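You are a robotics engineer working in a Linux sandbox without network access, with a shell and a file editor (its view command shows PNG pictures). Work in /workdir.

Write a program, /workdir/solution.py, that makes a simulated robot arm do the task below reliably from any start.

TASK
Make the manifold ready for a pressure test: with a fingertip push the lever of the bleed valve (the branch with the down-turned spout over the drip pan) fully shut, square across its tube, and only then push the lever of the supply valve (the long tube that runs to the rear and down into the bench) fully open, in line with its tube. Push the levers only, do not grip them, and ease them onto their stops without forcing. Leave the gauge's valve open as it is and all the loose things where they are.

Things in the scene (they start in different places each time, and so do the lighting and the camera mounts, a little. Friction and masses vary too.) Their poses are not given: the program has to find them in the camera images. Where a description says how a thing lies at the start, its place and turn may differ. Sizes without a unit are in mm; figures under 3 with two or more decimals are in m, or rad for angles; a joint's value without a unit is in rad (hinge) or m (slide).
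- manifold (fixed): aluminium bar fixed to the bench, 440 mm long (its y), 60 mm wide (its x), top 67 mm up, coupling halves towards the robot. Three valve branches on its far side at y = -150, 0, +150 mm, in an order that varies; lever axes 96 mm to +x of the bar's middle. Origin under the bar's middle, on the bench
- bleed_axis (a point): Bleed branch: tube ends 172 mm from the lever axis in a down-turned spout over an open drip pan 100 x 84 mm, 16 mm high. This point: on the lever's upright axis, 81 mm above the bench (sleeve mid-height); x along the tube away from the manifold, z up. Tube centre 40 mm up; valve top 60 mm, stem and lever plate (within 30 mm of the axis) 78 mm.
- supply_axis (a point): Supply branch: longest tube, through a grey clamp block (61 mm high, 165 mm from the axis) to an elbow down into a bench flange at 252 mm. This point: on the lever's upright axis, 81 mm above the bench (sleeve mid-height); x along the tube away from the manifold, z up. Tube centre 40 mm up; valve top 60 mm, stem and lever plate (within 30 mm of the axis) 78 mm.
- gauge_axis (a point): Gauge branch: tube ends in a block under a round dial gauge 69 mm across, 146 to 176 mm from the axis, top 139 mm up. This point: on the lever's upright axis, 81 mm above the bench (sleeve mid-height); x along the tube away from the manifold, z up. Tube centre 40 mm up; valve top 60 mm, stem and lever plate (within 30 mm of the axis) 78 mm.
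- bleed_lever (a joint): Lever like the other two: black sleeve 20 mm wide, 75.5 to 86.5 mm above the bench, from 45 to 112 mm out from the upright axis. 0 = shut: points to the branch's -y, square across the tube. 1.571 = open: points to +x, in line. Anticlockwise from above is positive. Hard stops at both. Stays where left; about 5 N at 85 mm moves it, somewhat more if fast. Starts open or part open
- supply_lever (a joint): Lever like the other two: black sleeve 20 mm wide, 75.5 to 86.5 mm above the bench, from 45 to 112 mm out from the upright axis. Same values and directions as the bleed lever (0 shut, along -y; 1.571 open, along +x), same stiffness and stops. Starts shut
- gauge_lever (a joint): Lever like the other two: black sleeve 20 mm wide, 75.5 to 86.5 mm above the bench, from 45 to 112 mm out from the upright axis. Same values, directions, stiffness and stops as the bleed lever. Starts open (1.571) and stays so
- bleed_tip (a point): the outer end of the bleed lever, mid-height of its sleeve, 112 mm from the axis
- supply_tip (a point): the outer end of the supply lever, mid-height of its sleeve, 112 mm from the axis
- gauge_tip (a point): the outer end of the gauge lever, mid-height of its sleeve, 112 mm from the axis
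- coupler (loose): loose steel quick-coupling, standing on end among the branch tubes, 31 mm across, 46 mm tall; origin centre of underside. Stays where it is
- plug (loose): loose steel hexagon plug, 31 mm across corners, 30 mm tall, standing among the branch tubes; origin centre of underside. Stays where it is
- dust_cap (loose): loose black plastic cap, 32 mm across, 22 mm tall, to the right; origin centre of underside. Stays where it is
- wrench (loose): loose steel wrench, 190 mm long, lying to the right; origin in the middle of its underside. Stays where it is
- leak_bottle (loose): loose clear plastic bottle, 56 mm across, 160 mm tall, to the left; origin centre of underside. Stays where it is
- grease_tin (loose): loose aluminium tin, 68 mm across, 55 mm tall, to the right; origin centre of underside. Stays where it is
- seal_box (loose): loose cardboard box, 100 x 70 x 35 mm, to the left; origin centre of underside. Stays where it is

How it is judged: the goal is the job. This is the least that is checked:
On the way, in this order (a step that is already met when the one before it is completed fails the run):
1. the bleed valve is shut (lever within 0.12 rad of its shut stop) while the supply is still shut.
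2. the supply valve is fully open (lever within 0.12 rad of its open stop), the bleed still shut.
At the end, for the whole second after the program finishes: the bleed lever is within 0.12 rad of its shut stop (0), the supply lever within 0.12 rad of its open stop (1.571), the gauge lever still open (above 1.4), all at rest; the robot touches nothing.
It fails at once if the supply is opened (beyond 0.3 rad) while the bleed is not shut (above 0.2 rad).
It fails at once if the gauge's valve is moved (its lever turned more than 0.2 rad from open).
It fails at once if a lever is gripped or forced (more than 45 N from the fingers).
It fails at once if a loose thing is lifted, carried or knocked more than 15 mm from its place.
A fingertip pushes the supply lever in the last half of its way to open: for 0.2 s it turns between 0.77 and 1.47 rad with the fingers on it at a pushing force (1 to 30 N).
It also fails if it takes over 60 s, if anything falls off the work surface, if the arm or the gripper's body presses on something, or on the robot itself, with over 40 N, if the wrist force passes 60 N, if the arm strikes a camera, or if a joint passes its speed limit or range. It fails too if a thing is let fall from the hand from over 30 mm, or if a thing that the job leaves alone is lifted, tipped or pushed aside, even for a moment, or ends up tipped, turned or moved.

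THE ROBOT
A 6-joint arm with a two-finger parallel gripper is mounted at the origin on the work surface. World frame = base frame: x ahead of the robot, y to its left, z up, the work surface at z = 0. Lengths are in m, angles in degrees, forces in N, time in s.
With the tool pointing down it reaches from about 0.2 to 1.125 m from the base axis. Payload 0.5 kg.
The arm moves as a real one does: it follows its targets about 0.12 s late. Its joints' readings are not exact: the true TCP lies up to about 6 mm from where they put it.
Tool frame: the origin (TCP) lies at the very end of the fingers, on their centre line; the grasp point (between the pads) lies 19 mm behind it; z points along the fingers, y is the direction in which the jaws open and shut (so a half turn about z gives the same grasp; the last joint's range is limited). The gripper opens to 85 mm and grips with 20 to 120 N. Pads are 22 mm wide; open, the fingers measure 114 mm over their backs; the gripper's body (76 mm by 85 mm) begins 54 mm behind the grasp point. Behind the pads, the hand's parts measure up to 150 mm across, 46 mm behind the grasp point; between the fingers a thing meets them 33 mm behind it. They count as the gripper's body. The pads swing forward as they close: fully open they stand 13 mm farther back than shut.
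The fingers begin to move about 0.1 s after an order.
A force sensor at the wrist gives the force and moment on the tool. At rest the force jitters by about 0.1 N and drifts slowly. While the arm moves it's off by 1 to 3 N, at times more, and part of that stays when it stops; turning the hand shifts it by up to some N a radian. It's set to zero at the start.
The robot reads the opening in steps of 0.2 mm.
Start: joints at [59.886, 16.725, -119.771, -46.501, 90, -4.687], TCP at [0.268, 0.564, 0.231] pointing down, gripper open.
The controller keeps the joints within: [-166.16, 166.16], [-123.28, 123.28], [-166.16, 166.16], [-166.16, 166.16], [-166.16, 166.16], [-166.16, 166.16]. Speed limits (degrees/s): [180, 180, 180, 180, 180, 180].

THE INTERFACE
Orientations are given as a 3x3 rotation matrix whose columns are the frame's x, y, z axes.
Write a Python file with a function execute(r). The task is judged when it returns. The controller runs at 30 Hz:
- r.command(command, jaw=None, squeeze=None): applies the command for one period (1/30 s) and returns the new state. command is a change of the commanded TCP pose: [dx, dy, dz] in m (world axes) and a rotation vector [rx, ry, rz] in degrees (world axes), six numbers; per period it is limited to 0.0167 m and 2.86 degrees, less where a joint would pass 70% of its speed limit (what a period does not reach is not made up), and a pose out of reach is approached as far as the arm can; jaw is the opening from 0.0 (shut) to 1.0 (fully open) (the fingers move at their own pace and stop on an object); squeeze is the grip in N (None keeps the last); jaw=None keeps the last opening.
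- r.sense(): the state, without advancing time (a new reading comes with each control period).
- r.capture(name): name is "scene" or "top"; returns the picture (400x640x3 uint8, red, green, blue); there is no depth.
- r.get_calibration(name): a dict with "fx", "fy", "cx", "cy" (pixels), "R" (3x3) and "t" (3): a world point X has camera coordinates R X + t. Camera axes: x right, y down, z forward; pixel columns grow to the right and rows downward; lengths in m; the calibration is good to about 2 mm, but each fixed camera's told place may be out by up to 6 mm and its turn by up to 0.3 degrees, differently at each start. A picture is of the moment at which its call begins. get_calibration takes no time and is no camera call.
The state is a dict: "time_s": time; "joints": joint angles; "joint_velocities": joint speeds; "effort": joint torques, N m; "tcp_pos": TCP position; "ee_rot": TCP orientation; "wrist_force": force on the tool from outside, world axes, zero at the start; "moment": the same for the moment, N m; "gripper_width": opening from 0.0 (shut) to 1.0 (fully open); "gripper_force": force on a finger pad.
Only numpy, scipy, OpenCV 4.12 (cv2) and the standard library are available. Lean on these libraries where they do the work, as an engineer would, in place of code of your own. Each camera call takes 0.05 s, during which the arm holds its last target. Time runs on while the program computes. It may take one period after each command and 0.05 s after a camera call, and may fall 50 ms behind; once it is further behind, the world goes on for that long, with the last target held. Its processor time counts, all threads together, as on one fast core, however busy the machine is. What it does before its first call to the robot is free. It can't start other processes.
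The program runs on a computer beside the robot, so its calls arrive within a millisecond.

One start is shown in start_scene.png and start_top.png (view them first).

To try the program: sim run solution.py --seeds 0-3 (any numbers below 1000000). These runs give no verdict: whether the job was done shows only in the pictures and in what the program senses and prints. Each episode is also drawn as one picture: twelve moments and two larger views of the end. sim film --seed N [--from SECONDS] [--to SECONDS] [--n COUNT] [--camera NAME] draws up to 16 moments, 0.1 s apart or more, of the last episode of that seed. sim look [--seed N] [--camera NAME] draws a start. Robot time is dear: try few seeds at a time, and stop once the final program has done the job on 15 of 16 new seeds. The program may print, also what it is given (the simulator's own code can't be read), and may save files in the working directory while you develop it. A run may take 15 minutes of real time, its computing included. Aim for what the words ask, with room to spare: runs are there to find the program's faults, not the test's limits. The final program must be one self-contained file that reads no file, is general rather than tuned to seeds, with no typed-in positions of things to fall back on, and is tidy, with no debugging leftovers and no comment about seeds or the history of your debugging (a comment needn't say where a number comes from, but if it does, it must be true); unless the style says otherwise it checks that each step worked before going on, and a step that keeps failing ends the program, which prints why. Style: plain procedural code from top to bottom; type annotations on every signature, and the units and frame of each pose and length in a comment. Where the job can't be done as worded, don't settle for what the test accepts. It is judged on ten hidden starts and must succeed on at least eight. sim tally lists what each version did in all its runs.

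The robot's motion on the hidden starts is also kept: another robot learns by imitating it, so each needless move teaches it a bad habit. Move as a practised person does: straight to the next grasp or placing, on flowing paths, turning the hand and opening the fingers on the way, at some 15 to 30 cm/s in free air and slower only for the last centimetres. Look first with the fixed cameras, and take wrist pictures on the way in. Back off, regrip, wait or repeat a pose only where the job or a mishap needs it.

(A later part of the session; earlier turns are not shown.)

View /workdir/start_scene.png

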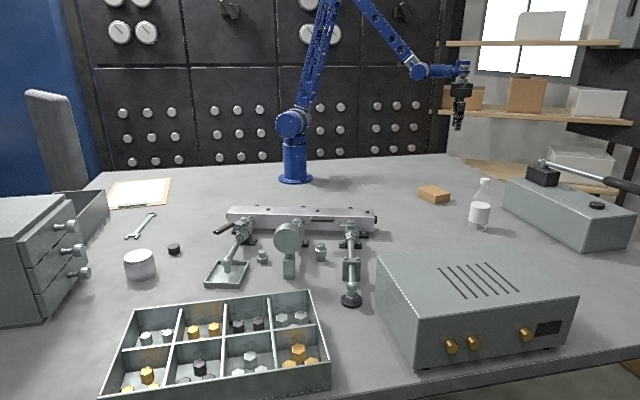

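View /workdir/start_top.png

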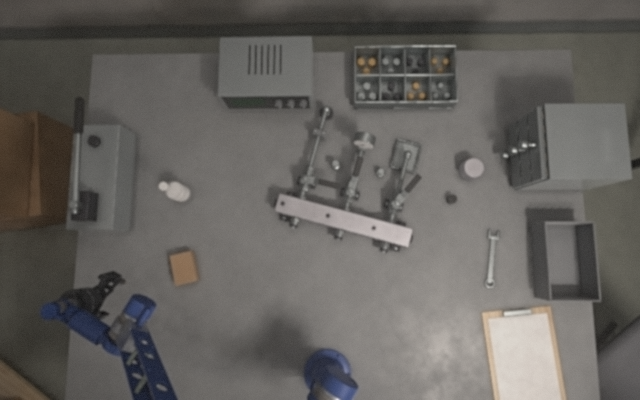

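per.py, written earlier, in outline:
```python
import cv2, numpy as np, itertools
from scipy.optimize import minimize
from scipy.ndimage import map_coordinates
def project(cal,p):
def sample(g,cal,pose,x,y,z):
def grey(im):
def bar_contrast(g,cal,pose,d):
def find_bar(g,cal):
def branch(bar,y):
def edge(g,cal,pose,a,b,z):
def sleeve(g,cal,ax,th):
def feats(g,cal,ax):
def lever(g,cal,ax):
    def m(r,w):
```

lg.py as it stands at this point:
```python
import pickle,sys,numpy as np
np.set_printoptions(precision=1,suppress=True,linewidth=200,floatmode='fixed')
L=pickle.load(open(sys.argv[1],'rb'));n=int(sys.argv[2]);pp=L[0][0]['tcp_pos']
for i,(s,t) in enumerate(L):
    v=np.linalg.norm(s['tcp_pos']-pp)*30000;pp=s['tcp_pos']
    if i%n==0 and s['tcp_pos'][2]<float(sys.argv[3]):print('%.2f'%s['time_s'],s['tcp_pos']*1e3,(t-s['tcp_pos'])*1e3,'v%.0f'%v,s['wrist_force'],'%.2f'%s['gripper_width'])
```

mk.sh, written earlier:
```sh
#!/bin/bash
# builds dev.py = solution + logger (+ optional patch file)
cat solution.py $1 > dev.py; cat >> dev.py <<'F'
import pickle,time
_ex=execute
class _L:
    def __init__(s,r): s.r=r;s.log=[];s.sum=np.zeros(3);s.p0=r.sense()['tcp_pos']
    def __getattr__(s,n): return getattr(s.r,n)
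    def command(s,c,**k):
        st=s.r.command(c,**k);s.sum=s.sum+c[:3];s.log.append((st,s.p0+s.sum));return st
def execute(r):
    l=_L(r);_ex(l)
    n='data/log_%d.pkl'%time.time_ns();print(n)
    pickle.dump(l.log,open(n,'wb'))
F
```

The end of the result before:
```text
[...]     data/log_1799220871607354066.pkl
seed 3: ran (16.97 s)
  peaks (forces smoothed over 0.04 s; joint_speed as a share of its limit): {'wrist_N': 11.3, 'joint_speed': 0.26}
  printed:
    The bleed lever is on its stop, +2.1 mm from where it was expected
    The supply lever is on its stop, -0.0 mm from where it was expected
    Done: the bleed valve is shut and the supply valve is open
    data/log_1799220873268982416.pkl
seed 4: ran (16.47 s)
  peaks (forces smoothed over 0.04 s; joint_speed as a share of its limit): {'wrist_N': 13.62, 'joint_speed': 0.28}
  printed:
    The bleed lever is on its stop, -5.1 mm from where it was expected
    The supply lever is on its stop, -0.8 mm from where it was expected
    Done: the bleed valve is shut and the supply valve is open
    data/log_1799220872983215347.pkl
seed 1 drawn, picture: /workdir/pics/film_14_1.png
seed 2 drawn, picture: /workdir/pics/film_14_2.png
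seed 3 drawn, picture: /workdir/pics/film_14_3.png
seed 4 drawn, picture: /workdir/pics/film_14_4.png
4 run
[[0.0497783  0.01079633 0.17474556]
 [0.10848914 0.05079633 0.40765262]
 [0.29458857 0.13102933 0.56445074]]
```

```bash
cd /workdir; cat > te.py <<'E'
from per import *
import glob,pickle
T=[]
for f in sorted(glob.glob('data/end_*')):
    im,cal=pickle.load(open(f,'rb'));g=grey(im);p=find_bar(g,cal)[0]
    print([round(lever(g,cal,branch(p,y))[0],2) for y in(.15,0,-.15)])
    x=np.arange(.39,-.06,-.001)[:,None];y=np.arange(.29,-.29,-.001)[None]
    v=np.stack([sample(im[...,k].astype('f4'),cal,p,x,y,.086) for k in(2,1,0)],-1);v=np.clip(v*1.4,0,255).astype('u1').copy()
    v[294,::6]=(0,0,255)
    for Y in(140,290,440):v[::6,Y]=(0,0,255)
    T.append(v)
T=T[-4:];T+=[0*T[0]]*(4-len(T))
cv2.imwrite('E.png',np.vstack([np.hstack(T[:2]),np.hstack(T[2:])]))
E
python3 te.py; python3 lg.py data/log_1799220871607354066.pkl 3 .25 | head -130
```

View /workdir/E.png

```text
[np.float64(0.0), np.float64(1.54), np.float64(1.56)]
[np.float64(1.52), np.float64(0.0), np.float64(1.56)]
[np.float64(0.0), np.float64(1.56), np.float64(1.56)]
[np.float64(1.54), np.float64(1.56), np.float64(0.0)]
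0.08 [267.9 563.7 230.1] [ 0.0 -0.0  0.0] v0 [ 0.1 -0.0 -0.2] 1.00
0.18 [267.9 563.7 230.1] [ 0.6 -1.0 -0.0] v0 [-0.0  0.1  0.1] 0.96
0.28 [268.1 563.7 230.1] [ 3.6 -6.0 -0.0] v5 [-0.6 -0.0 -0.2] 0.80
0.38 [271.0 560.0 229.3] [  7.5 -13.2   0.7] v73 [-0.6  0.4 -0.8] 0.63
0.48 [277.5 549.5 228.9] [ 11.5 -19.5   0.8] v149 [-0.2  1.1 -0.2] 0.45
0.58 [287.8 532.8 229.2] [ 14.7 -24.6  -0.0] v218 [0.5 0.7 0.4] 0.27
0.68 [301.2 511.7 229.2] [ 16.1 -27.1  -0.8] v262 [0.4 0.4 0.7] 0.08
0.78 [315.8 488.5 228.7] [ 16.3 -27.6  -1.2] v278 [-0.7 -0.7  1.0] 0.00
0.88 [330.6 464.7 228.0] [ 16.3 -27.6  -1.5] v281 [ 1.4 -0.7  1.2] 0.00
0.98 [345.4 441.0 227.0] [ 16.2 -27.6  -1.8] v280 [-0.9  0.4  1.9] 0.00
1.08 [360.2 417.2 225.8] [ 16.2 -27.6  -2.1] v280 [ 0.3 -1.1 -0.4] 0.00
1.18 [375.0 393.5 224.4] [ 16.2 -27.6  -2.4] v280 [-1.5 -1.3 -0.8] 0.00
1.28 [389.8 369.8 222.8] [ 16.3 -27.6  -2.7] v280 [-0.0 -2.0 -0.3] 0.00
1.38 [404.5 346.1 220.9] [ 16.3 -27.6  -3.0] v279 [-0.2 -1.1 -2.0] 0.00
1.48 [419.3 322.5 218.9] [ 16.3 -27.6  -3.3] v280 [ 1.1 -0.2 -2.1] 0.00
1.58 [434.0 298.8 217.2] [ 16.3 -27.6  -4.3] v279 [-0.2  1.9 -0.3] 0.00
1.68 [448.8 275.2 216.8] [ 16.2 -27.7  -6.8] v279 [ 0.2 -0.5 -1.1] 0.00
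1.78 [463.8 251.7 216.4] [ 16.0 -27.8  -9.6] v279 [ 0.3  0.3 -0.7] 0.00
1.88 [477.6 227.8 213.2] [ 16.8 -27.4 -10.1] v278 [ 0.3 -0.3  1.5] 0.00
1.98 [490.0 203.6 208.0] [ 19.1 -26.7  -9.1] v276 [-1.8  0.6 -0.8] 0.00
2.08 [503.2 179.9 203.0] [ 20.4 -26.5  -8.8] v277 [ 0.5  0.1 -0.3] 0.00
2.18 [517.9 156.7 198.6] [ 20.3 -26.6  -9.6] v278 [ 0.7  2.7 -0.3] 0.00
2.28 [532.5 133.6 193.6] [ 20.2 -26.7 -10.7] v278 [ 1.7 -0.6 -0.3] 0.00
2.38 [547.0 110.6 187.8] [ 20.0 -26.6 -11.9] v278 [-2.1 -0.5 -0.0] 0.00
2.48 [561.4  87.7 181.1] [ 19.7 -26.4 -13.6] v278 [-0.7 -0.4  0.5] 0.00
2.58 [575.7  65.2 173.1] [ 19.2 -26.0 -15.8] v279 [-0.4  0.5  0.7] 0.00
2.68 [589.7  43.2 163.4] [ 18.2 -24.7 -19.1] v278 [-1.4 -0.4 -0.4] 0.00
2.78 [602.9  22.5 151.1] [ 15.3 -20.6 -22.4] v271 [-0.2  0.6 -1.7] 0.00
2.88 [613.5   5.6 136.3] [ 10.4 -12.9 -22.9] v235 [-1.1 -0.0 -0.3] 0.00
2.98 [619.7  -4.9 121.1] [  6.0  -5.4 -19.1] v175 [ 0.2 -0.9 -0.1] 0.00
3.08 [622.5  -9.1 108.5] [  3.5  -1.6 -13.5] v119 [ 0.1 -0.2 -0.5] 0.00
3.18 [624.3 -10.0  99.6] [  1.8  -0.8 -10.1] v80 [ 0.1 -0.6  0.1] 0.00
3.28 [625.4 -10.1  92.9] [ 0.7 -0.7 -8.9] v64 [ 0.0 -0.4 -0.5] 0.00
3.38 [626.1 -10.1  86.8] [-0.1 -0.6 -8.4] v60 [-0.4 -0.3  0.4] 0.00
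3.48 [626.9 -10.2  81.1] [-0.8 -0.6 -8.1] v57 [-0.5  0.0  0.2] 0.00
3.58 [627.5 -10.3  75.6] [-1.1 -2.3 -6.7] v54 [ 0.0 -0.2  0.3] 0.00
3.68 [627.6 -11.6  71.1] [ 0.1 -8.0 -3.0] v47 [-0.4 -0.6  0.3] 0.00
3.78 [627.0 -17.4  68.7] [  1.6 -11.1  -0.7] v73 [-1.3  0.8  0.2] 0.00
3.88 [628.1 -26.1  68.6] [  0.6 -11.4  -0.6] v94 [-0.6  0.6  0.6] 0.00
3.98 [629.0 -35.5  69.2] [ -1.2 -10.8  -1.2] v95 [ 0.7  0.8 -0.2] 0.00
4.08 [628.5 -43.6  69.2] [ -2.5 -11.6  -1.2] v67 [-2.3  5.6  1.3] -0.00
4.18 [627.9 -51.6  69.1] [ -4.6 -12.2  -1.1] v83 [-4.4  7.1  0.5] -0.00
4.28 [626.4 -60.0  68.8] [ -6.8 -12.0  -0.8] v87 [-1.3  7.3  2.0] -0.00
4.38 [623.7 -68.3  68.2] [ -8.6 -11.4  -0.2] v88 [-1.7  6.5  2.8] -0.00
4.48 [620.1 -76.3  67.1] [-10.3 -10.6   0.9] v89 [-0.3  6.6  4.9] -0.00
4.58 [615.3 -83.9  66.2] [-11.6  -9.7   1.8] v90 [1.1 5.9 4.2] -0.00
4.68 [609.5 -90.8  66.0] [-12.5  -8.8   2.0] v90 [1.3 5.4 4.8] -0.00
4.78 [602.9 -96.9  65.9] [-13.2  -7.9   2.1] v90 [2.1 6.1 3.6] -0.00
4.88 [ 595.8 -102.3   65.9] [-13.9  -6.9   2.1] v89 [3.1 5.1 3.8] -0.00
4.98 [ 588.3 -107.1   65.9] [-14.3  -5.6   2.1] v89 [3.4 4.4 0.1] -0.00
5.08 [ 580.8 -110.9   65.9] [-12.4  -3.8   2.1] v81 [4.0 4.7 0.7] -0.00
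5.18 [ 574.9 -113.3   65.9] [-8.9 -2.2  2.1] v53 [3.5 4.2 1.5] -0.00
5.28 [ 571.7 -114.3   65.9] [-7.3 -1.5  2.1] v25 [3.4 4.6 2.1] -0.00
5.38 [ 570.0 -114.9   65.9] [-7.0 -1.3  2.1] v16 [3.3 4.9 1.7] -0.00
5.48 [ 568.6 -115.3   65.9] [-7.0 -1.2  2.0] v15 [3.3 4.8 1.8] -0.00
5.58 [ 567.1 -115.6   66.0] [-7.1 -1.2  2.0] v15 [3.1 4.9 2.2] -0.00
5.68 [ 565.7 -116.0   66.0] [-7.1 -1.1  2.0] v15 [4.1 4.2 1.6] -0.00
5.78 [ 564.3 -116.3   66.0] [-7.1 -1.0  2.0] v15 [3.8 4.2 2.0] -0.00
5.88 [ 562.8 -116.6   66.0] [-7.2 -1.0  2.0] v15 [4.1 3.6 1.7] -0.00
5.98 [ 561.4 -116.9   66.0] [-7.2 -0.9  2.0] v15 [4.0 4.2 1.6] -0.00
6.08 [ 559.9 -117.1   66.0] [-7.2 -0.8  2.0] v15 [3.7 3.9 1.5] -0.00
6.18 [ 558.5 -117.3   66.0] [-7.3 -0.8  2.0] v15 [4.1 4.2 1.4] -0.00
6.28 [ 557.0 -117.6   66.0] [-7.3 -0.7  2.0] v15 [4.2 3.7 1.2] -0.00
6.38 [ 555.5 -117.7   66.1] [-7.3 -0.7  1.9] v15 [4.2 4.0 1.0] -0.00
6.48 [ 554.0 -117.9   66.1] [-7.3 -0.7  1.9] v15 [4.4 4.2 1.4] -0.00
6.58 [ 552.6 -118.0   66.1] [-7.4 -0.7  1.9] v15 [4.6 3.8 1.0] -0.00
6.68 [ 551.1 -118.1   66.1] [-7.4 -0.6  1.9] v15 [4.3 4.2 0.8] -0.00
6.78 [ 549.6 -118.2   66.1] [-7.4 -0.6  1.9] v15 [4.9 4.2 0.9] -0.00
6.88 [ 548.1 -118.3   66.1] [-7.4 -0.5  1.9] v15 [4.9 3.4 1.3] -0.00
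6.98 [ 546.7 -118.4   66.1] [-7.5 -0.4  1.9] v15 [4.9 3.1 0.9] -0.00
7.08 [ 545.8 -118.5   66.2] [-8.0 -0.3  1.8] v3 [ 9.6  3.4 -4.5] -0.00
7.18 [ 545.7 -118.5   66.3] [ 0.0 -0.0 -0.0] v0 [11.2  3.2 -7.1] -0.00
7.28 [ 545.8 -119.4   66.3] [ 1.0  1.0 -0.1] v5 [-0.1 -0.2  0.6] 0.00
7.38 [ 546.3 -119.7   66.2] [4.6 1.4 2.4] v12 [-0.7  0.0 -0.1] 0.00
7.48 [ 548.4 -120.2   66.9] [ 4.8  2.0 13.3] v25 [-0.1 -0.4 -1.1] 0.00
7.58 [ 550.5 -120.0   75.8] [ 1.9 -0.2 23.4] v129 [ 0.6 -0.6  0.2] 0.00
7.68 [ 550.7 -120.7   93.2] [ -6.3 -12.6  23.6] v191 [ 0.7 -0.1  0.3] 0.00
7.78 [ 546.5 -131.1  111.8] [-15.4 -24.2  13.9] v239 [-1.5  1.0 -0.6] 0.00
7.88 [ 538.3 -151.7  124.8] [-21.5 -27.3   4.1] v265 [-0.5 -1.4  1.6] 0.00
7.98 [ 524.5 -175.1  129.4] [-22.2 -27.8  -1.3] v279 [-1.1  0.6  1.5] 0.00
8.08 [ 509.2 -198.6  128.6] [-20.5 -26.7  -5.1] v282 [-0.7  0.5  1.2] 0.00
8.18 [ 495.8 -221.3  127.0] [-17.5 -21.2 -11.6] v251 [-0.7 -1.5  1.8] 0.00
8.28 [ 485.8 -239.6  122.2] [-13.0 -11.9 -16.8] v195 [-1.5 -0.8  0.4] 0.00
8.38 [ 478.9 -249.8  112.7] [ -7.4  -3.9 -15.2] v143 [-0.1 -0.8  0.1] 0.00
8.48 [ 474.8 -252.8  102.6] [ -3.4  -1.0 -10.8] v100 [ 0.5 -1.1 -0.3] 0.00
8.58 [ 473.2 -253.1   94.9] [-1.8 -0.8 -8.6] v70 [ 0.1 -0.8 -0.9] 0.00
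8.68 [ 472.7 -253.0   88.6] [-1.3 -0.9 -7.9] v61 [ 0.0  0.0 -0.0] 0.00
8.78 [ 472.4 -252.9   82.8] [-1.0 -0.9 -7.5] v58 [-0.2 -0.5 -0.1] 0.00
8.88 [ 472.2 -252.9   77.1] [-0.3 -1.2 -7.0] v56 [-0.4 -0.2  0.0] 0.00
8.98 [ 472.2 -253.1   71.8] [ 4.0 -3.5 -3.7] v51 [-0.4 -0.5  0.3] 0.00
9.08 [ 473.0 -253.6   67.9] [11.0 -6.7  0.1] v48 [-0.9  0.0 -0.8] 0.00
9.18 [ 480.8 -258.7   68.1] [11.6 -4.8 -0.1] v103 [ 0.4  0.1 -1.0] 0.00
9.28 [ 489.4 -263.9   68.6] [11.7 -2.2 -0.6] v87 [-4.9  3.7  4.7] 0.00
9.38 [ 496.3 -265.5   68.0] [13.5 -2.1 -0.0] v78 [-6.9  4.0  4.8] 0.00
9.48 [ 504.5 -266.8   67.6] [14.4 -1.6  0.4] v84 [-7.2  4.3  2.8] 0.00
9.58 [ 512.9 -267.4   67.2] [14.9 -0.6  0.8] v85 [-7.1  3.1  1.9] 0.00
9.68 [ 521.5 -267.3   66.9] [15.2  0.5  1.1] v86 [-7.2  2.4  1.4] 0.00
9.78 [ 530.0 -266.5   66.6] [15.4  1.9  1.4] v84 [-9.3  1.7  1.3] 0.00
9.88 [ 538.2 -264.7   66.4] [15.6  3.3  1.6] v85 [-9.1  1.6  0.6] 0.00
9.98 [ 546.5 -262.3   66.3] [15.4  4.9  1.7] v86 [-9.4  0.5  1.1] 0.00
10.08 [ 554.5 -259.0   66.2] [14.9  6.4  1.8] v87 [-9.0 -0.7  0.3] -0.00
10.18 [ 562.2 -254.9   66.3] [14.2  7.9  1.7] v88 [-9.1 -2.0 -0.4] -0.00
10.28 [ 569.5 -250.0   66.5] [13.3  9.4  1.5] v88 [-8.0 -2.6 -0.4] -0.00
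10.38 [ 576.2 -244.3   66.6] [12.2 10.6  1.3] v88 [-8.2 -2.8 -0.2] -0.00
10.48 [ 582.2 -238.1   66.9] [10.2 10.2  1.1] v84 [-7.6 -3.3 -0.6] -0.00
10.58 [ 586.8 -232.7   67.1] [7.2 7.5 0.9] v62 [-5.7 -3.5 -0.8] -0.00
10.68 [ 589.3 -229.5   67.4] [5.5 5.7 0.6] v32 [-5.3 -3.1 -1.1] -0.00
10.78 [ 590.6 -227.8   67.5] [4.9 5.3 0.5] v18 [-5.3 -3.7 -0.7] -0.00
10.88 [ 591.4 -226.5   67.6] [4.7 5.4 0.4] v15 [-5.5 -4.0 -0.6] -0.00
10.98 [ 592.2 -225.3   67.6] [4.7 5.5 0.4] v15 [-5.0 -3.7 -0.7] -0.00
11.08 [ 592.9 -224.0   67.7] [4.6 5.6 0.3] v15 [-5.2 -4.0 -0.4] -0.00
11.18 [ 593.6 -222.7   67.7] [4.5 5.6 0.3] v15 [-5.0 -4.0 -0.6] -0.00
11.28 [ 594.3 -221.4   67.8] [4.4 5.7 0.2] v15 [-5.4 -3.7 -0.3] -0.00
11.38 [ 594.9 -220.1   67.8] [4.3 5.8 0.2] v15 [-5.0 -4.6 -0.7] -0.00
11.48 [ 595.5 -218.8   67.8] [4.3 5.9 0.2] v14 [-5.2 -4.2 -0.4] -0.00
11.58 [ 595.9 -217.7   67.9] [4.4 6.2 0.1] v7 [-5.6 -6.0 -0.7] -0.00
11.68 [ 595.9 -217.6   67.9] [-0.0 -0.0 -0.0] v0 [-7.1 -8.3 -0.3] -0.00
11.78 [ 596.1 -217.8   68.0] [-0.4 -0.2 -0.1] v5 [-1.9 -2.5 -0.8] -0.00
11.88 [ 596.2 -217.8   68.0] [-2.3 -2.9  1.1] v2 [-0.9 -1.8 -0.9] -0.00
11.98 [ 595.9 -218.9   68.1] [-3.9 -4.8  9.6] v25 [-0.2  0.1 -0.5] 0.00
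12.08 [ 593.8 -221.2   73.9] [-2.2 -3.1 20.8] v96 [ 0.0  0.5 -1.3] 0.00
12.18 [ 591.2 -221.6   88.9] [ 0.3 -2.7 25.7] v172 [ 1.1 -0.2 -0.3] 0.00
12.28 [ 589.9 -221.3  107.4] [ 1.6 -3.0 22.2] v189 [-0.5 -0.9  0.8] 0.00
12.38 [ 590.6 -221.7  123.8] [ 1.0 -2.6 13.8] v145 [-0.4  0.2  0.9] 0.00
12.48 [ 591.2 -221.9  134.2] [ 0.4 -2.4  5.7] v84 [ 0.2 -1.2  0.5] 0.00
12.58 [ 591.5 -222.4  138.7] [-0.0 -1.9  1.4] v29 [-0.2 -0.5 -0.1] 0.00
12.68 [ 591.4 -222.9  139.8] [ 0.1 -1.4  1.7] v8 [-0.4 -0.3  0.1] 0.00
12.78 [ 591.1 -223.1  141.3] [ 0.2 -0.7  5.9] v24 [ 0.2  0.3 -0.3] 0.00
12.88 [ 590.7 -222.9  146.8] [-0.6  1.9 12.7] v73 [-0.1  0.6 -0.3] 0.00
12.98 [ 589.0 -221.9  158.5] [-2.6  9.1 18.4] v142 [ 0.5 -2.3 -0.7] 0.00
```

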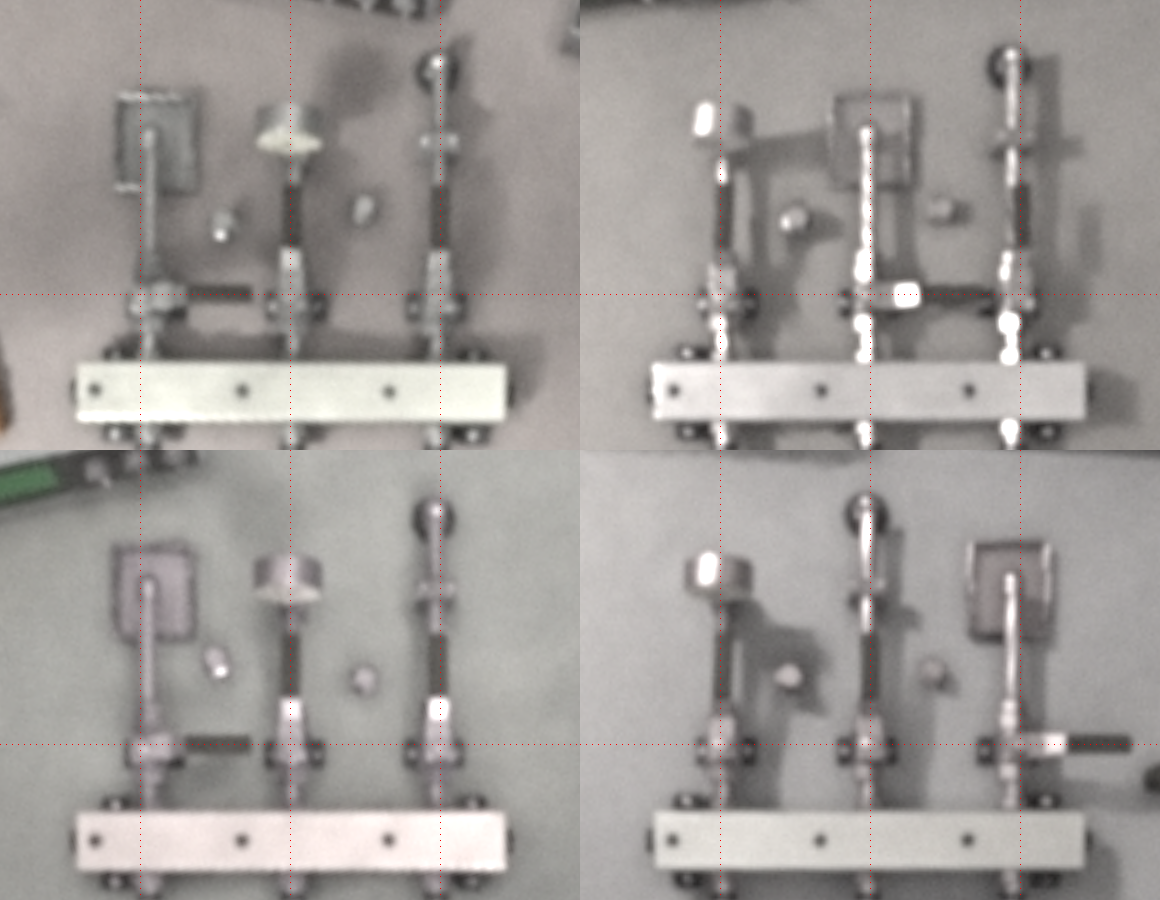

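```bash
cd /workdir; cat > fault.py <<'E'
_sv=survey
def survey(r):
    b,s,a=_sv(r);return b,s,a-0.5
E
./mk.sh fault.py; sim run dev.py --seeds 5-5; python3 lg.py $(ls data/log* | tail -1) 2 .11 | head -40
```

```text
seed 5: ran (15.35 s, 0.07 s of it while the program computed)
  peaks (forces smoothed over 0.04 s; joint_speed as a share of its limit): {'wrist_N': 39.22, 'joint_speed': 0.16}
  printed:
    Push 1 on the bleed lever failed: the fingers came down on something
    Push 2 on the bleed lever failed: the fingers met too much resistance
    The bleed lever is on its stop, -0.2 mm from where it was expected
    The supply lever is on its stop, -3.4 mm from where it was expected
    Done: the bleed valve is shut and the supply valve is open
    data/log_1799220920685465961.pkl
seed 5 drawn, picture: /workdir/pics/film_15_5.png
1 run
2.88 [621.7  78.9 109.8] [  3.6  -1.2 -14.0] v126 [ 0.6 -0.8 -0.6] 0.00
2.95 [623.0  78.2 103.1] [  2.3  -0.5 -11.1] v95 [ 1.2 -0.6  0.1] 0.00
3.02 [624.0  78.2  98.0] [ 1.4 -0.5 -9.6] v74 [ 1.0 -0.4  0.2] 0.00
3.08 [624.7  78.2  93.6] [ 0.7 -0.6 -8.9] v65 [ 0.2 -0.1 -0.3] 0.00
3.15 [625.2  78.2  89.5] [ 0.1 -0.6 -8.5] v61 [ 0.2 -1.0  0.2] 0.00
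3.22 [625.8  78.2  85.6] [-0.4 -0.6 -8.3] v59 [ 1.2 -0.4  0.8] 0.00
3.28 [626.4  78.5  83.2] [-0.4 -0.3  0.6] v22 [-23.9   1.3  37.7] 0.00
3.35 [626.5  78.7  83.3] [-0.4 -0.4  0.6] v2 [-23.1   2.2  32.1] 0.00
3.42 [626.3  78.7  83.5] [-0.2 -0.4  1.3] v3 [-13.3   3.0  22.1] -0.00
3.48 [626.3  78.7  83.7] [ 0.1 -0.2  4.5] v2 [-9.9  3.0 16.9] -0.00
3.55 [626.2  78.5  84.0] [ 0.4  0.4 10.3] v10 [ 0.9 -0.1  0.2] -0.00
3.62 [625.5  78.2  85.8] [ 1.0  2.0 17.5] v41 [-0.4 -0.1 -1.5] 0.00
3.68 [625.8  78.2  91.3] [-0.3 -0.0  3.1] v91 [0.9 0.3 0.9] 0.00
3.75 [626.3  78.3  93.1] [-0.8 -0.1  0.8] v8 [ 0.2 -0.4 -0.0] 0.00
3.82 [626.4  78.3  93.1] [-1.0 -0.3 -0.5] v0 [ 0.4 -0.2 -0.4] 0.00
3.88 [626.9  78.3  93.5] [-1.7 -0.7 -0.9] v15 [ 0.8 -0.2 -0.4] 0.00
3.95 [627.3  78.2  93.8] [-2.2 -0.4  4.4] v3 [ 0.5 -0.1 -0.5] 0.00
4.02 [627.5  78.2  96.2] [-2.9  2.3 11.8] v55 [ 1.9  0.1 -0.6] 0.00
4.08 [625.7  78.7 102.0] [-2.4  9.7 16.4] v106 [ 1.7 -0.9 -0.5] 0.00
4.62 [616.8 154.1 108.4] [ -3.9  -0.5 -15.2] v120 [ 1.0  1.0 -0.5] 0.00
4.68 [615.7 154.6 101.5] [ -2.8  -1.0 -11.9] v101 [ 0.7 -0.0 -0.7] 0.00
4.75 [614.9 154.5  95.8] [-2.0 -0.9 -9.9] v82 [0.4 1.0 0.1] 0.00
4.82 [614.4 154.4  91.0] [-1.5 -0.8 -8.7] v70 [ 0.0  0.2 -1.1] 0.00
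4.88 [614.1 154.4  86.7] [-1.2 -0.7 -8.1] v64 [-0.4  0.8 -0.5] 0.00
4.95 [613.8 154.3  82.6] [-1.0 -0.7 -7.7] v60 [-0.1  0.4 -0.3] 0.00
5.02 [613.7 154.3  78.7] [-0.7 -0.8 -7.3] v58 [ 0.4  0.5 -0.5] 0.00
5.08 [613.5 154.3  75.0] [ 0.3 -2.1 -6.1] v55 [ 0.4  1.0 -0.1] 0.00
5.15 [613.6 154.3  71.7] [ 2.4 -5.7 -3.7] v46 [1.3 0.3 0.3] 0.00
5.22 [613.5 153.4  69.3] [ 5.1 -9.9 -1.3] v40 [0.6 0.1 0.3] 0.00
5.28 [614.0 149.9  67.8] [  7.2 -11.9   0.2] v65 [ 0.6  0.1 -0.1] 0.00
5.35 [615.6 144.8  67.2] [  7.7 -12.3   0.8] v88 [ 0.4  1.1 -1.0] 0.00
5.42 [618.9 139.0  67.8] [  6.2 -12.2   0.3] v104 [ 0.9  0.1 -0.3] 0.00
5.48 [622.4 132.8  68.6] [  4.2 -11.9  -0.6] v107 [ 0.7  0.0 -0.5] 0.00
5.55 [625.0 126.5  69.0] [  2.7 -11.4  -1.0] v102 [ 1.2 -0.2 -0.7] 0.00
5.62 [626.8 120.1  69.2] [  1.7 -11.0  -1.2] v98 [ 1.0 -0.1 -0.5] 0.00
5.68 [628.1 113.8  69.2] [  0.7 -10.6  -1.2] v96 [ 0.5 -0.6 -0.1] 0.00
5.75 [629.2 107.6  69.2] [ -0.5 -10.4  -1.2] v94 [0.7 0.9 0.3] 0.00
5.82 [630.2 101.5  69.2] [ -2.1 -10.3  -1.2] v92 [ 0.4 -0.5  1.5] 0.00
5.88 [631.1  95.5  69.2] [ -3.9 -10.3  -1.2] v90 [ 0.3 -0.9  1.0] -0.00
5.95 [630.4  91.8  68.7] [ -4.7 -12.4  -0.7] v71 [-2.0  6.4  4.8] -0.00
Exception ignored on flushing sys.stdout:
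BrokenPipeError: [Errno 32] Broken pipe
```

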